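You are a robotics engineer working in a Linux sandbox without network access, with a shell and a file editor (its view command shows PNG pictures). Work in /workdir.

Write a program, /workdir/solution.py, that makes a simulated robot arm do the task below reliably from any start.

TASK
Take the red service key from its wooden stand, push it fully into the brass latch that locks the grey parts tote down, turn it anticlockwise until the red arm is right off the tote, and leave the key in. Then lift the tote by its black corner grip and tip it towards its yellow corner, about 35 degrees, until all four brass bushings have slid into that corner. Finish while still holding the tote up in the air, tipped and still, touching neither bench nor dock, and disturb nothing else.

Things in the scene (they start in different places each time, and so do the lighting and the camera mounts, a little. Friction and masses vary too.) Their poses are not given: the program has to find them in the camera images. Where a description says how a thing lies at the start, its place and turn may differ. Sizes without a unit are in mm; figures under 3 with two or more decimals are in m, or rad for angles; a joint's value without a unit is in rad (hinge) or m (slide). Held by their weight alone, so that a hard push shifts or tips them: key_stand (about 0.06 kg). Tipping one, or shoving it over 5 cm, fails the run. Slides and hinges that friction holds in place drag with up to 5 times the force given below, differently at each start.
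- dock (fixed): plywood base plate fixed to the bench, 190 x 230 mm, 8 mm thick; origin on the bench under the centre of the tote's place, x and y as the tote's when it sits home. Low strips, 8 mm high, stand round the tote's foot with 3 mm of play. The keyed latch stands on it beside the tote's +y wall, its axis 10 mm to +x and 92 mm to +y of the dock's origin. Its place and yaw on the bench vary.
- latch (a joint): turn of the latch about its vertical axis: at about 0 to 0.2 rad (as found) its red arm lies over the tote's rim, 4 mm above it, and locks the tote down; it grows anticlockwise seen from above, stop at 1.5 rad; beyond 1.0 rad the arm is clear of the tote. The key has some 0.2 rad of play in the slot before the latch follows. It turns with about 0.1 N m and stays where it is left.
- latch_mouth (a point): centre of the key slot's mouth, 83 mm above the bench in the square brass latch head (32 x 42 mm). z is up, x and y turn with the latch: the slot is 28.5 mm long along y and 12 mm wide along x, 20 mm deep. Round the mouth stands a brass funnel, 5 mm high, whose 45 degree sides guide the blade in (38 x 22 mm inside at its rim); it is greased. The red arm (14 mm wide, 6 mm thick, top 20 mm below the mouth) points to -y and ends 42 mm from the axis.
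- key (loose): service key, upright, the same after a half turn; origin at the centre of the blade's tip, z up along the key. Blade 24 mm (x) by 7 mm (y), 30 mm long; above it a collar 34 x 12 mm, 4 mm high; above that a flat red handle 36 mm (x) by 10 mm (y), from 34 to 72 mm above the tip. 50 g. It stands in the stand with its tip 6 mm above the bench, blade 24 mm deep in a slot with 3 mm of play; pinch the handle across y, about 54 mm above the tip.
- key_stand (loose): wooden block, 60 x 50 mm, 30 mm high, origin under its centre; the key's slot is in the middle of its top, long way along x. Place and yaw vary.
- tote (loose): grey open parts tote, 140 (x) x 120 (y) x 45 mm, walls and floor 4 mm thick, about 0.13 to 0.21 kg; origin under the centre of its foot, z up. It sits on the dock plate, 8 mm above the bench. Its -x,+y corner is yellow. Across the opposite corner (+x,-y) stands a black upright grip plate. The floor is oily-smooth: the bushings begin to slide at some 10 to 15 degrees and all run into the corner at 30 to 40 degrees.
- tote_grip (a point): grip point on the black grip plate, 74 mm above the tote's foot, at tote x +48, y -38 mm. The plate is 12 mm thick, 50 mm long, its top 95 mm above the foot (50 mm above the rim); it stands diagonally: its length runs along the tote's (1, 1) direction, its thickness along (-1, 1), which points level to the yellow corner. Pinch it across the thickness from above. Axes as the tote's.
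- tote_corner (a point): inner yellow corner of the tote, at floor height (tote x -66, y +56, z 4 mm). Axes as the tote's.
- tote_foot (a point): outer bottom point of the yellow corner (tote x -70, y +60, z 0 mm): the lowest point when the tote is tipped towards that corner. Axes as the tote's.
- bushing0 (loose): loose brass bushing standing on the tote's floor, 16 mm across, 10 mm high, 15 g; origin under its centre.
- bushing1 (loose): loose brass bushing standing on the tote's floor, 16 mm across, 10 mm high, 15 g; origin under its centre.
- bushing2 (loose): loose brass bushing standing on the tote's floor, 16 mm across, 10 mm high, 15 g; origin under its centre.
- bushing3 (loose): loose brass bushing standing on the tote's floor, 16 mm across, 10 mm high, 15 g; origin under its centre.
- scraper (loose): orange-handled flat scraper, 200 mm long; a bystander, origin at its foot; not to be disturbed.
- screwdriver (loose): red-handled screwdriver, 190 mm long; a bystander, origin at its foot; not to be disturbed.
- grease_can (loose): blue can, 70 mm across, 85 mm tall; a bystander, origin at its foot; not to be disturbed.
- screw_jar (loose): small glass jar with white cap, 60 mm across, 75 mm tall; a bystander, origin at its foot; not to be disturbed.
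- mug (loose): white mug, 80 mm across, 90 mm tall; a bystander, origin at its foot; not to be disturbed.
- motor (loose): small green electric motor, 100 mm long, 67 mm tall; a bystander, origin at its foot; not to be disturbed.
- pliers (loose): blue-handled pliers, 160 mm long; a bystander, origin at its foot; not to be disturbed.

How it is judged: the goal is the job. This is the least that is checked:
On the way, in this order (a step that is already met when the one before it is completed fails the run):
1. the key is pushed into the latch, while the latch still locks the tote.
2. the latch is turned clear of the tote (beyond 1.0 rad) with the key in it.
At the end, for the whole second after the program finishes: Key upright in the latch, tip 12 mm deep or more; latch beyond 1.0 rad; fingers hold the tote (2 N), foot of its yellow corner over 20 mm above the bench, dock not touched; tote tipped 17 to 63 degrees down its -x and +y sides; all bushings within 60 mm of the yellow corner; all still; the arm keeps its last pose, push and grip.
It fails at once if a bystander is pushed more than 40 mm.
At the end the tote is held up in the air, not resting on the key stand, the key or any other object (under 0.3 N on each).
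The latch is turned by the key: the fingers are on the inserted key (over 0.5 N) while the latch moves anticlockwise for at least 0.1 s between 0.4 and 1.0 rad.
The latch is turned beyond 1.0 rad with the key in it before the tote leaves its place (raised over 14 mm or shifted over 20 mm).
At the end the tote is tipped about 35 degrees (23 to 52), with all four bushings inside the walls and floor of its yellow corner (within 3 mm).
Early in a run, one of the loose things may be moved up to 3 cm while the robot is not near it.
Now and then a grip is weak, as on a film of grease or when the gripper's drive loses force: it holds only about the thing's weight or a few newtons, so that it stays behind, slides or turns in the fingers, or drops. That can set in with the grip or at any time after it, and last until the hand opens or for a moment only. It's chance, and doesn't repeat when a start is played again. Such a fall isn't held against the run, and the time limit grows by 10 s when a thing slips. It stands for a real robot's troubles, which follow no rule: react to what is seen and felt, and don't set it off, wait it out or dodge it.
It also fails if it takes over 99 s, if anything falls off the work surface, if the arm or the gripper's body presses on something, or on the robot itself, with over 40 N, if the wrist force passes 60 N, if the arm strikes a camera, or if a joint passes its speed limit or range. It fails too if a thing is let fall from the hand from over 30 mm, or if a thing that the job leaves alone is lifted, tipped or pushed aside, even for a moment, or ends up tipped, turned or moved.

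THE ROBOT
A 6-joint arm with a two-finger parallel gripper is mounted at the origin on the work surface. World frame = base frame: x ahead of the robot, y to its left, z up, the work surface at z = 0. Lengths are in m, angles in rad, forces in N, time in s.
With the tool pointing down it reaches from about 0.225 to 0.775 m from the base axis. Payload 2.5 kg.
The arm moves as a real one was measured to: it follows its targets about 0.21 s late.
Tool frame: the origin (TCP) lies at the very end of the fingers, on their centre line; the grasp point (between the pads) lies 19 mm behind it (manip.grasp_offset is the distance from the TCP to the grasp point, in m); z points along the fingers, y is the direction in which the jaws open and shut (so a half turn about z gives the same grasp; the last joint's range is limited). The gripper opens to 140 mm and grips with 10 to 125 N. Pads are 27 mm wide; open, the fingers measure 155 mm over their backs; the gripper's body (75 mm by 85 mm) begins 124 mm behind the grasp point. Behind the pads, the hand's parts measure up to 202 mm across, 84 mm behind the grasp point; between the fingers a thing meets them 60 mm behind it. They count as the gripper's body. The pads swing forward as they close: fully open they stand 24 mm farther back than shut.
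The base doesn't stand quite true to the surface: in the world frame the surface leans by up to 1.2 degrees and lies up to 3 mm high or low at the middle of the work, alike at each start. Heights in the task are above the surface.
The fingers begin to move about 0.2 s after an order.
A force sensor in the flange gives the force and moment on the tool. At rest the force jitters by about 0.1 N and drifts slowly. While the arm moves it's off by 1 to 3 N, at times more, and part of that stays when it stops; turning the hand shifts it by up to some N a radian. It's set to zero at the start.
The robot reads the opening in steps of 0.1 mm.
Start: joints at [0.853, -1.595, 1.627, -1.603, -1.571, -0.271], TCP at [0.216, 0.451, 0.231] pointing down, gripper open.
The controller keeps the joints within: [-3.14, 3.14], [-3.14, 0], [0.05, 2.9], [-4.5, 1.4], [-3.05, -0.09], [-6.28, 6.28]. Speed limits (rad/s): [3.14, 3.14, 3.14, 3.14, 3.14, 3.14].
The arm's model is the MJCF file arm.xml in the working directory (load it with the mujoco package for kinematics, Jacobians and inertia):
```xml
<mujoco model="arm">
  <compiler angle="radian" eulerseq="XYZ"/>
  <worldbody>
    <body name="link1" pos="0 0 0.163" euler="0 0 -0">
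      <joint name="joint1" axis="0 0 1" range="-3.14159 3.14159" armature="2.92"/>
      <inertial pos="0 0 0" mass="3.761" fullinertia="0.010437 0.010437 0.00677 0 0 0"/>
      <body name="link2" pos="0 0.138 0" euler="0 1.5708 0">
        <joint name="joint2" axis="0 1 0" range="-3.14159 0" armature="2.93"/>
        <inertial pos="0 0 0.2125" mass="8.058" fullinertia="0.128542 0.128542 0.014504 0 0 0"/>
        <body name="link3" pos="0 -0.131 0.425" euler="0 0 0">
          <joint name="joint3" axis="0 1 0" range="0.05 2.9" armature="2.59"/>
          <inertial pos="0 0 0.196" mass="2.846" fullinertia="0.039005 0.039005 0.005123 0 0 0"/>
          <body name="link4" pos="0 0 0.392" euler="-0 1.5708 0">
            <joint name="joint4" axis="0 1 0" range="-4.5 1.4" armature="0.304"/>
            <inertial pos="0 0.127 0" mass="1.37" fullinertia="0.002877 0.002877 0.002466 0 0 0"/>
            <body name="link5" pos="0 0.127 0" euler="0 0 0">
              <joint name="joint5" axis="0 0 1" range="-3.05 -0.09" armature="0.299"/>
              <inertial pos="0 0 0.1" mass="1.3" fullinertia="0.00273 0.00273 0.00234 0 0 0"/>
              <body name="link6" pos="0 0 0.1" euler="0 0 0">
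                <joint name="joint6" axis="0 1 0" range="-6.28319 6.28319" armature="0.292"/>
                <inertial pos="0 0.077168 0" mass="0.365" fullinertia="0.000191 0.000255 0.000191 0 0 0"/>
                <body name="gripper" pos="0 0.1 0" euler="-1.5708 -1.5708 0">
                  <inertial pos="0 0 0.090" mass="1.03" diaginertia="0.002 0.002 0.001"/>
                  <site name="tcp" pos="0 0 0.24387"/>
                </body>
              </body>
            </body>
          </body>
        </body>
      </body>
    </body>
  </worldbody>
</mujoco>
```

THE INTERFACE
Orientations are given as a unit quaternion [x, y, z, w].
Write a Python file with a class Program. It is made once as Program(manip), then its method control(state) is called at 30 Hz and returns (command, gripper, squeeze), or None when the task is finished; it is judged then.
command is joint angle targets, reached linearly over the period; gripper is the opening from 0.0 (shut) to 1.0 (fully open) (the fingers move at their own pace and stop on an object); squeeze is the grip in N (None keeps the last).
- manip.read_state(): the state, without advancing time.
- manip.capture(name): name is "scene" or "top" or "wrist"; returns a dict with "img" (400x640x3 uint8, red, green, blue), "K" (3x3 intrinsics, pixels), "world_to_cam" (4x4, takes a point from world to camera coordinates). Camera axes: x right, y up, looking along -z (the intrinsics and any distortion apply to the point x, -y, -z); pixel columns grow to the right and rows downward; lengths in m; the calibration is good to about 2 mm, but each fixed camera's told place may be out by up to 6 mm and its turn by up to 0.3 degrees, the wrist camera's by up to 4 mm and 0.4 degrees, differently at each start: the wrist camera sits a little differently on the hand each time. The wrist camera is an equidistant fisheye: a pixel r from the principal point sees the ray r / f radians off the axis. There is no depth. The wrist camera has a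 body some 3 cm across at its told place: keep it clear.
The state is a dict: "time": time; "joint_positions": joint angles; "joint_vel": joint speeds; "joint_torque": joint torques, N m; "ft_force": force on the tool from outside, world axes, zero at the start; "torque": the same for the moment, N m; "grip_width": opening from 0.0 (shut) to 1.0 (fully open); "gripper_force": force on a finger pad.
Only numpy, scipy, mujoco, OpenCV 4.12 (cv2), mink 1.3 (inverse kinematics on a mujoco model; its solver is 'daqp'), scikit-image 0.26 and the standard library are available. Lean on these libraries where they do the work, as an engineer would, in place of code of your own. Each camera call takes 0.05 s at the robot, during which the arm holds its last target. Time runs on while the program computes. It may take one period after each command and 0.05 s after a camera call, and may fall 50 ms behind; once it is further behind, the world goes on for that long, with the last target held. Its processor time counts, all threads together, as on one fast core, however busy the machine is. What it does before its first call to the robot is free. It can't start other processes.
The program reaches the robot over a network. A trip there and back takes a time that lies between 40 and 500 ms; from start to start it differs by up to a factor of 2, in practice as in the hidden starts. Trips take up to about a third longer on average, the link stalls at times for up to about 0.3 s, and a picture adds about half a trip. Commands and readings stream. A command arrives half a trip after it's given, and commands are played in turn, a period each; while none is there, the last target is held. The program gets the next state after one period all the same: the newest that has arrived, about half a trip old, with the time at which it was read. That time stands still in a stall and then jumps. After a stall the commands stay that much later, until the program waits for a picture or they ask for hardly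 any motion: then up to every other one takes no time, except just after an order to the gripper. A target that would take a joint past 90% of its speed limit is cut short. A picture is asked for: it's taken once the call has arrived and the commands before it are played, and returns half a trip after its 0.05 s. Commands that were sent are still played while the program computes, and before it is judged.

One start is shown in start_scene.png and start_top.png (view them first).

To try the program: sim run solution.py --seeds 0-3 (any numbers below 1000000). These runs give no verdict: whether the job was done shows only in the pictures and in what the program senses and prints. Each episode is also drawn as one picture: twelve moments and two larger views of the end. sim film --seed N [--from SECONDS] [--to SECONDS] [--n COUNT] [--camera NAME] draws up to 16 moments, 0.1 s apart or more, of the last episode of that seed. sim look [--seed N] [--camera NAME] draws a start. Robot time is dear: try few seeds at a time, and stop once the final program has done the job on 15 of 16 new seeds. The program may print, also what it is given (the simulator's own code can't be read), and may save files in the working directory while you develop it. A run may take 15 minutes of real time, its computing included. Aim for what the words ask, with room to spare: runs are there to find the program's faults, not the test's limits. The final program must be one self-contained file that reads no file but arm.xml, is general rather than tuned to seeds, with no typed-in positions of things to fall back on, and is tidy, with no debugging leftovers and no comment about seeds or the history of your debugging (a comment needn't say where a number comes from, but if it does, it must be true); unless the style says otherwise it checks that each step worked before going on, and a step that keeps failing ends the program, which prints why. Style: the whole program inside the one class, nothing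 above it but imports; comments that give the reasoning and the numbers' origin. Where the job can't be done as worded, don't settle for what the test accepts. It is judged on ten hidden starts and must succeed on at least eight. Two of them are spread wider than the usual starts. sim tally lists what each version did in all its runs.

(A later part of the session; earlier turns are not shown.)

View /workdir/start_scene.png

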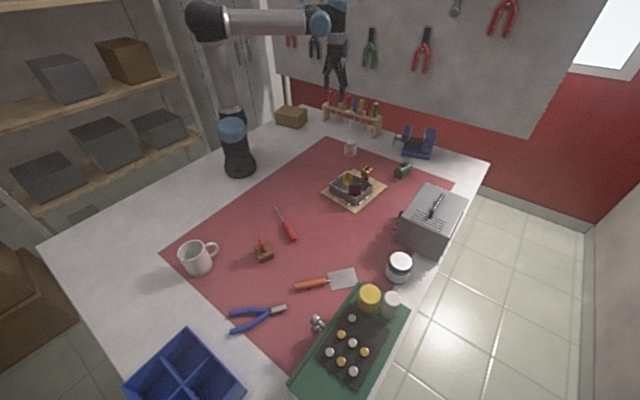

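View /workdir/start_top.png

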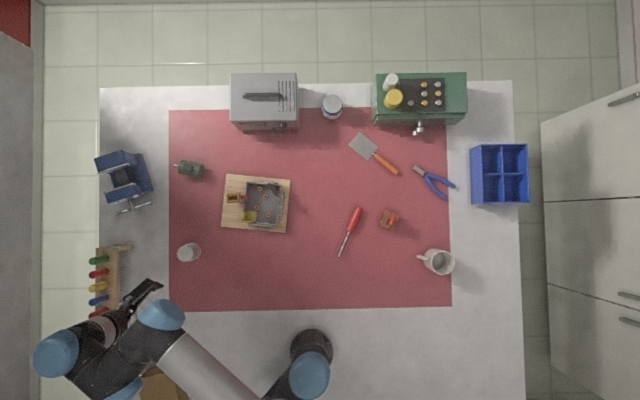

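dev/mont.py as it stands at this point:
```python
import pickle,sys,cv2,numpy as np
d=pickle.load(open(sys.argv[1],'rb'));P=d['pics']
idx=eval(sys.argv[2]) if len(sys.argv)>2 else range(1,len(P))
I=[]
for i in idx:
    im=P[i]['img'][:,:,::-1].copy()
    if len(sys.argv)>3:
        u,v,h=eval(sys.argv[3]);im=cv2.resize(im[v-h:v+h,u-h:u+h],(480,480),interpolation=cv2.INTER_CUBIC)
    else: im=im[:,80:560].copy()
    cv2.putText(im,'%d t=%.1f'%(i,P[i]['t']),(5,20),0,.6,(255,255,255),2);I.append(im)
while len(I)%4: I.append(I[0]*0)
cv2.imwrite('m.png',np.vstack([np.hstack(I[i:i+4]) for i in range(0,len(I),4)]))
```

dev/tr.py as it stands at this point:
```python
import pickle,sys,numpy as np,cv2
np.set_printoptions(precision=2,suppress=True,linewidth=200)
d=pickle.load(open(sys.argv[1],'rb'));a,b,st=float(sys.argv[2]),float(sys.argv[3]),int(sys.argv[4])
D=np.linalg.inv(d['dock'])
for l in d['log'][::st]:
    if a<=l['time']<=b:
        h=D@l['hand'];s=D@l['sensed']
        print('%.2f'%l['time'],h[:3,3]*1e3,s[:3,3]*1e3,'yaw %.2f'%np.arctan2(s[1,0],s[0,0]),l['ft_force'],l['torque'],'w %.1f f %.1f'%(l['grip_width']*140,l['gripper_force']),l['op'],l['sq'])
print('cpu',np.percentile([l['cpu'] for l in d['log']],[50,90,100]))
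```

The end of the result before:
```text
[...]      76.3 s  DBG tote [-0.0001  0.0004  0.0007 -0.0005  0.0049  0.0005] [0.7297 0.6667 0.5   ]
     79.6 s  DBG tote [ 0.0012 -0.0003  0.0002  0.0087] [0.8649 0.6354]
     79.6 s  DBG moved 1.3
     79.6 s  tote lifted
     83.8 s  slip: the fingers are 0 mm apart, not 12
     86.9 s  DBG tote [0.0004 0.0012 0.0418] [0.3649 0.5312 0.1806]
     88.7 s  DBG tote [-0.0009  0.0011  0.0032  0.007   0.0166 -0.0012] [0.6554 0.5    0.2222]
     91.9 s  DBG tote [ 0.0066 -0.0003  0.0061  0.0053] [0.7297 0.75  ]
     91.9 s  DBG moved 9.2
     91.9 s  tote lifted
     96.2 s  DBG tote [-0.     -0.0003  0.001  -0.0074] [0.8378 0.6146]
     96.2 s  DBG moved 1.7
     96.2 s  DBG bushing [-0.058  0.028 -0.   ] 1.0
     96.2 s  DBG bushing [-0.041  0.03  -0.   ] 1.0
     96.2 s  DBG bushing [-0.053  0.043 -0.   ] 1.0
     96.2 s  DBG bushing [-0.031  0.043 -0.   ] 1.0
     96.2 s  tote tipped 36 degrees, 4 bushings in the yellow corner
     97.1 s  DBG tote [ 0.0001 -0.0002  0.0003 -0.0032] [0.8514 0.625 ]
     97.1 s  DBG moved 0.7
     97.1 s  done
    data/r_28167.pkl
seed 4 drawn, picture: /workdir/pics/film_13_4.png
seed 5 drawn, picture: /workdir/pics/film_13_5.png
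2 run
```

```bash
cd /workdir; python dev/mont.py data/r_763544.pkl "[9,10,11,12,15,16,17,20]"; cp m.png m1.png; python dev/mont.py data/r_28167.pkl "[9,10,11,12,15,16,17,19]"; python -c "
import cv2,numpy as np
cv2.imwrite('m.png',np.vstack([cv2.imread('m1.png'),cv2.imread('m.png')]))"; python dev/tr.py data/r_763544.pkl 24 70 18 | cut -c1-130; sim film --seed 4 --from 44 --to 69 --n 16
```

View /workdir/m.png

```text
25.06 [ 80.78 -58.74 139.65] [ 79.63 -55.38 142.  ] yaw -1.26 [7.   8.32 0.24] [ 0.25 -0.22 -0.13] w 70.0 f 0.0 0.07 15
25.68 [ 88.48 -81.46 111.72] [ 82.97 -64.62 135.57] yaw -1.27 [ 7.88  8.15 -0.18] [ 0.28 -0.23 -0.14] w 70.0 f 0.0 0.048 15
26.27 [ 88.48 -81.46  33.76] [ 88.66 -81.38 109.06] yaw -1.28 [7.2  8.2  0.23] [ 0.23 -0.21 -0.12] w 48.0 f 0.0 0.048 15
26.88 [ 88.48 -81.46  21.74] [ 88.56 -81.48  35.41] yaw -1.28 [6.99 9.03 0.63] [ 0.27 -0.22 -0.12] w 48.0 f 0.0 0.048 15
27.47 [ 88.48 -81.46  20.22] [ 88.47 -81.46  21.82] yaw -1.28 [7.67 7.86 1.26] [ 0.25 -0.23 -0.12] w 48.0 f 0.0 0.048 15
28.07 [ 88.48 -81.46  18.73] [ 88.47 -81.46  20.33] yaw -1.28 [7.07 7.49 0.67] [ 0.23 -0.22 -0.12] w 48.0 f 0.0 0.048 15
28.68 [ 88.48 -81.46  17.2 ] [ 88.48 -81.47  18.8 ] yaw -1.28 [7.33 7.15 0.92] [ 0.22 -0.23 -0.11] w 48.0 f 0.0 0.048 15
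29.27 [ 88.48 -81.46  15.65] [ 88.48 -81.46  17.25] yaw -1.28 [7.35 8.19 0.18] [ 0.25 -0.23 -0.12] w 48.0 f 0.0 0.048 15
29.88 [ 88.48 -81.46  14.05] [ 88.48 -81.46  15.65] yaw -1.28 [ 7.32  7.2  -0.14] [ 0.21 -0.23 -0.12] w 48.0 f 0.0 0.048 15
30.48 [ 88.48 -81.46  12.44] [ 88.48 -81.46  14.04] yaw -1.28 [ 7.5   8.36 -0.72] [ 0.24 -0.24 -0.13] w 48.0 f 0.0 0.048 15
31.07 [ 88.48 -81.46  10.84] [ 88.48 -81.47  12.44] yaw -1.28 [ 7.31  8.12 -0.51] [ 0.23 -0.22 -0.12] w 48.0 f 0.0 0.048 15
31.68 [ 88.48 -81.46   9.24] [ 88.48 -81.46  10.84] yaw -1.28 [6.89 7.23 0.38] [ 0.21 -0.22 -0.12] w 48.0 f 0.0 0.048 15
32.27 [ 88.48 -81.46   7.63] [ 88.48 -81.46   9.23] yaw -1.28 [ 6.63  7.17 -0.18] [ 0.2  -0.2  -0.12] w 48.0 f 0.0 0.048 15
32.87 [ 88.48 -81.46   6.04] [ 88.47 -81.46   7.64] yaw -1.28 [6.45 7.9  0.26] [ 0.23 -0.2  -0.11] w 48.0 f 0.0 0.048 15
33.47 [ 88.48 -81.46   9.48] [ 88.66 -81.45   7.35] yaw -1.28 [ 0.77  9.98 16.32] [ 1.11  2.37 -0.12] w 48.0 f 8.0 0.0 30
34.08 [ 88.48 -81.46   9.54] [ 88.51 -81.51   9.48] yaw -1.28 [7.58 6.73 2.11] [-0.03 -0.15 -0.12] w 34.2 f 31.2 0.0 30
34.67 [ 88.48 -81.46 119.35] [ 88.31 -81.46  11.21] yaw -1.28 [ 7.93  7.73 -1.5 ] [ 0.23 -0.23 -0.14] w 34.2 f 31.0 0.0 30
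35.27 [ 90.57 -85.91 140.  ] [ 89.45 -81.54 115.9 ] yaw -1.28 [ 7.34  6.9  -0.59] [ 0.21 -0.23 -0.11] w 34.2 f 31.0 0.0 30
35.88 [ 110.6  -128.35  140.  ] [ 91.12 -87.05 139.86] yaw -1.16 [ 6.54  7.84 -1.1 ] [ 0.28 -0.2  -0.13] w 34.2 f 31.0 0.0 30
36.48 [ 124.5  -157.81  140.  ] [ 110.74 -128.44  139.98] yaw -0.32 [3.01 9.28 0.89] [ 0.25 -0.09 -0.1 ] w 34.2 f 31.0 0.0 30
37.06 [ 124.66 -158.15   66.81] [ 124.   -156.81  139.93] yaw 0.26 [ 0.34  6.73 -1.68] [ 0.18  0.   -0.06] w 34.2 f 31.0 0.0 30
37.67 [ 124.66 -158.15   12.  ] [ 124.68 -158.17   77.08] yaw 0.29 [ 0.73  6.34 -1.46] [ 0.17 -0.01 -0.04] w 34.2 f 31.0 0.0 30
38.27 [ 124.66 -158.15   12.  ] [ 124.56 -158.14   13.9 ] yaw 0.29 [ 0.29  5.98 -0.12] [ 0.16 -0.01 -0.04] w 34.2 f 31.0 0.0 30
38.88 [ 124.66 -158.15    8.83] [ 124.64 -158.15   11.83] yaw 0.29 [ 0.12  5.85 -0.04] [ 0.18  0.   -0.06] w 34.2 f 31.0 0.0 30
39.48 [ 124.66 -158.15    5.52] [ 124.73 -158.16    8.52] yaw 0.29 [-0.16  6.52  2.2 ] [ 0.21  0.05 -0.05] w 34.2 f 31.2 0.0 30
40.07 [ 124.66 -158.15    2.78] [ 124.94 -158.24    5.78] yaw 0.29 [-0.98  6.47  4.37] [ 0.2   0.09 -0.05] w 34.2 f 31.4 0.0 30
40.67 [ 124.66 -158.15    0.05] [ 124.93 -158.25    3.05] yaw 0.29 [-0.44  5.78  4.93] [ 0.17  0.14 -0.04] w 34.2 f 31.6 0.0 30
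41.27 [ 124.66 -158.15    2.79] [ 125.21 -158.34    0.94] yaw 0.29 [-1.    5.53  9.4 ] [ 0.19  0.35 -0.04] w 34.2 f 32.4 0.050222 
41.87 [ 124.66 -158.15   10.11] [ 124.66 -158.16    2.77] yaw 0.29 [0.9  5.07 0.17] [ 0.15 -0.03 -0.04] w 50.3 f 0.0 0.050222 30
42.48 [ 124.66 -158.15  124.94] [ 124.52 -158.12   13.61] yaw 0.29 [ 1.09  6.52 -1.22] [ 0.17 -0.04 -0.05] w 50.3 f 0.0 0.050222 3
43.07 [ 110.49 -162.35  158.77] [ 125.47 -158.33  121.94] yaw 0.29 [-0.25  6.64  0.78] [ 0.16  0.01 -0.06] w 50.3 f 0.0 0.050222 3
43.67 [  67.12 -175.17  155.  ] [ 103.78 -164.59  157.98] yaw 0.29 [0.66 5.92 0.1 ] [ 0.18 -0.08 -0.05] w 50.3 f 0.0 0.050222 30
44.85 [  83.98 -170.19  132.15] [  67.13 -175.17  155.  ] yaw 0.29 [0.43 6.37 0.  ] [ 0.18 -0.02 -0.05] w 50.3 f 0.0 0.050222 30
45.45 [ 132.38 -155.87   66.49] [  88.43 -169.67  127.07] yaw 0.28 [-0.72  5.73  0.76] [ 0.18  0.42 -0.02] w 50.3 f 0.0 0.050222 3
46.05 [ 133.82 -155.45   64.55] [ 132.26 -157.     66.41] yaw 0.28 [-1.7   6.16 -4.05] [0.19 1.49 0.08] w 50.3 f 0.0 0.050222 30
47.22 [ 133.52 -156.41   26.44] [ 133.84 -155.47   64.19] yaw 0.29 [-0.77  5.5  -3.67] [0.17 1.42 0.09] w 50.3 f 0.0 0.048 30
47.82 [ 133.52 -156.41   26.38] [ 133.52 -156.38   28.39] yaw 0.29 [ 0.18  5.98 -3.92] [0.19 1.44 0.09] w 48.0 f 0.0 0.048 30
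48.42 [ 133.52 -156.41   24.7 ] [ 133.53 -156.41   26.3 ] yaw 0.29 [ 0.45  5.79 -3.58] [0.18 1.42 0.1 ] w 48.0 f 0.0 0.048 30
49.02 [ 133.52 -156.41   22.9 ] [ 133.52 -156.41   24.5 ] yaw 0.29 [-0.2   5.75 -3.9 ] [0.18 1.42 0.09] w 48.0 f 0.0 0.048 30
49.62 [ 133.52 -156.41   21.24] [ 133.52 -156.41   22.84] yaw 0.29 [ 0.7   6.05 -3.46] [0.18 1.4  0.11] w 48.0 f 0.0 0.048 30
50.22 [ 133.52 -156.41   19.6 ] [ 133.53 -156.41   21.2 ] yaw 0.29 [-0.37  5.4  -3.45] [0.19 1.42 0.09] w 48.0 f 0.0 0.048 30
50.82 [ 133.52 -156.41   17.99] [ 133.52 -156.41   19.59] yaw 0.29 [-0.04  5.86 -4.35] [0.18 1.44 0.1 ] w 48.0 f 0.0 0.048 30
51.42 [ 133.52 -156.41   16.38] [ 133.52 -156.41   17.98] yaw 0.29 [ 0.23  6.16 -4.12] [0.19 1.41 0.09] w 48.0 f 0.0 0.048 30
52.02 [ 133.52 -156.41   14.78] [ 133.53 -156.41   16.38] yaw 0.29 [ 0.39  5.98 -3.6 ] [0.18 1.41 0.1 ] w 48.0 f 0.0 0.048 30
52.62 [ 133.52 -156.41   13.18] [ 133.52 -156.41   14.78] yaw 0.29 [-0.36  5.47 -3.57] [0.17 1.42 0.08] w 48.0 f 0.0 0.048 30
53.22 [ 133.52 -156.41   11.59] [ 133.52 -156.41   13.19] yaw 0.29 [-0.35  5.54 -3.59] [0.18 1.43 0.09] w 48.0 f 0.0 0.048 30
53.82 [ 133.52 -156.41    9.99] [ 133.52 -156.42   11.59] yaw 0.29 [-0.58  6.25 -3.54] [0.19 1.42 0.1 ] w 48.0 f 0.0 0.048 30
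54.42 [ 133.52 -156.41    8.38] [ 133.52 -156.41    9.98] yaw 0.29 [-0.36  5.78 -3.87] [0.18 1.43 0.09] w 48.0 f 0.0 0.048 30
55.02 [ 133.52 -156.41    9.88] [ 133.59 -156.41    8.63] yaw 0.29 [-1.98  6.37 -1.54] [0.26 1.26 0.15] w 48.0 f 0.9 0.048 30
55.61 [ 133.52 -156.41    9.88] [ 133.53 -156.42    9.84] yaw 0.29 [-0.62  6.   -3.85] [0.18 1.43 0.09] w 48.0 f 0.0 0.0 30
56.22 [ 133.52 -156.41  122.47] [ 133.54 -156.41   10.06] yaw 0.29 [-0.4   5.55 -4.87] [0.17 1.53 0.09] w 33.8 f 31.1 0.0 30
56.82 [ 133.22 -155.81  178.  ] [ 135.7  -157.67  121.49] yaw 0.29 [ 0.06  5.47 -4.71] [0.18 1.46 0.08] w 33.8 f 31.1 0.0 30
57.41 [ 123.19 -135.82  178.  ] [ 133.08 -155.55  177.5 ] yaw 0.31 [ 0.03  5.24 -5.77] [0.17 1.56 0.09] w 33.8 f 31.1 0.0 30
58.00 [ 95.18 -79.96 178.  ] [ 123.19 -135.81  177.87] yaw 0.64 [-0.51  3.78 -5.37] [0.14 1.57 0.06] w 33.8 f 31.0 0.0 30
58.62 [ 57.49  -4.8  178.  ] [ 94.86 -78.83 177.8 ] yaw 1.38 [-0.07 -0.84 -4.53] [0.08 1.54 0.01] w 33.8 f 31.0 0.0 30
59.22 [ 25.45  59.08 178.  ] [ 57.54  -4.28 177.66] yaw 2.05 [ 1.69 -2.53 -3.27] [ 0.07  1.44 -0.03] w 33.8 f 31.0 0.0 30
59.82 [ 10.43  89.03 178.  ] [ 25.75  58.75 177.77] yaw 2.78 [ 4.55 -1.45  0.91] [ 0.13  1.38 -0.01] w 33.8 f 31.0 0.0 30
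60.42 [  9.03  91.82 170.88] [ 10.7   88.44 177.9 ] yaw -3.02 [ 6.16 -0.05  1.89] [ 0.16  1.33 -0.01] w 33.8 f 31.0 0.0 30
61.02 [  9.03  91.82 139.45] [  9.19  91.86 167.81] yaw -2.96 [5.48 0.51 2.55] [ 0.16  1.27 -0.01] w 33.8 f 31.0 0.0 30
61.62 [  9.03  91.82 137.45] [  8.98  91.81 139.66] yaw -2.96 [ 5.99 -0.48  2.51] [ 0.15  1.32 -0.03] w 33.8 f 31.0 0.0 30
62.22 [  9.03  91.82 129.92] [  9.    91.82 136.92] yaw -2.96 [ 5.87 -0.52  2.71] [ 0.15  1.31 -0.02] w 33.8 f 31.0 0.0 30
62.82 [  9.03  91.82 122.63] [  9.    91.81 129.55] yaw -2.96 [5.74 0.66 3.07] [ 0.16  1.3  -0.01] w 33.8 f 31.0 0.0 30
63.41 [  9.03  91.82 115.47] [  8.99  91.81 122.47] yaw -2.96 [5.99 0.29 2.58] [ 0.17  1.31 -0.01] w 33.8 f 31.0 0.0 30
64.02 [  9.03  91.82 108.24] [  8.99  91.81 115.24] yaw -2.96 [ 5.82 -0.09  2.78] [ 0.15  1.3  -0.01] w 33.8 f 31.0 0.0 30
64.62 [  9.03  91.82 109.41] [  9.39  91.87 108.91] yaw -2.96 [4.49 0.49 9.73] [-0.05 -0.06 -0.11] w 33.8 f 31.5 0.0 30
65.22 [  9.03  91.82 109.41] [  9.29  91.85 107.73] yaw -2.96 [6.23 1.19 2.5 ] [0.16 1.25 0.02] w 33.8 f 30.9 0.049796 30
65.82 [-15.85  87.14 139.42] [  9.03  91.82 109.41] yaw -2.96 [5.91 1.01 1.93] [0.16 1.21 0.01] w 49.8 f 0.0 0.049796 30
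66.42 [-31.39  84.22 160.11] [-16.05  87.2  140.49] yaw -2.96 [6.14 0.76 2.47] [ 0.15  1.19 -0.01] w 49.8 f 0.0 0.049796 30
67.02 [-11.46  87.97 161.5 ] [-30.71  84.22 159.7 ] yaw -3.06 [ 5.15 -0.56  1.5 ] [ 0.18  1.23 -0.02] w 49.8 f 0.0 0.049796 30
67.61 [  8.48  91.71 162.89] [ -9.96  88.87 160.39] yaw 2.49 [ 4.03 -0.78  1.69] [0.37 0.58 0.03] w 49.8 f 0.0 0.049796 30
68.22 [ 10.  92. 163.] [  8.27  91.55 162.48] yaw 1.84 [ 1.83 -2.07 -0.59] [-0.   -0.05 -0.  ] w 49.8 f 0.0 0.049796 30
69.39 [ 10.    92.   129.49] [ 10.  92. 163.] yaw 1.77 [ 1.3  -0.44 -0.21] [-0.01 -0.05  0.01] w 49.8 f 0.0 0.049796 30
70.00 [ 10.  92. 105.] [ 10.21  92.05 127.65] yaw 1.77 [ 2.52 -1.59  0.32] [-0.05 -0.07  0.01] w 49.8 f 0.0 0.0 60
cpu [0.   0.   0.16]
picture: /workdir/pics/part_0_4.png
```

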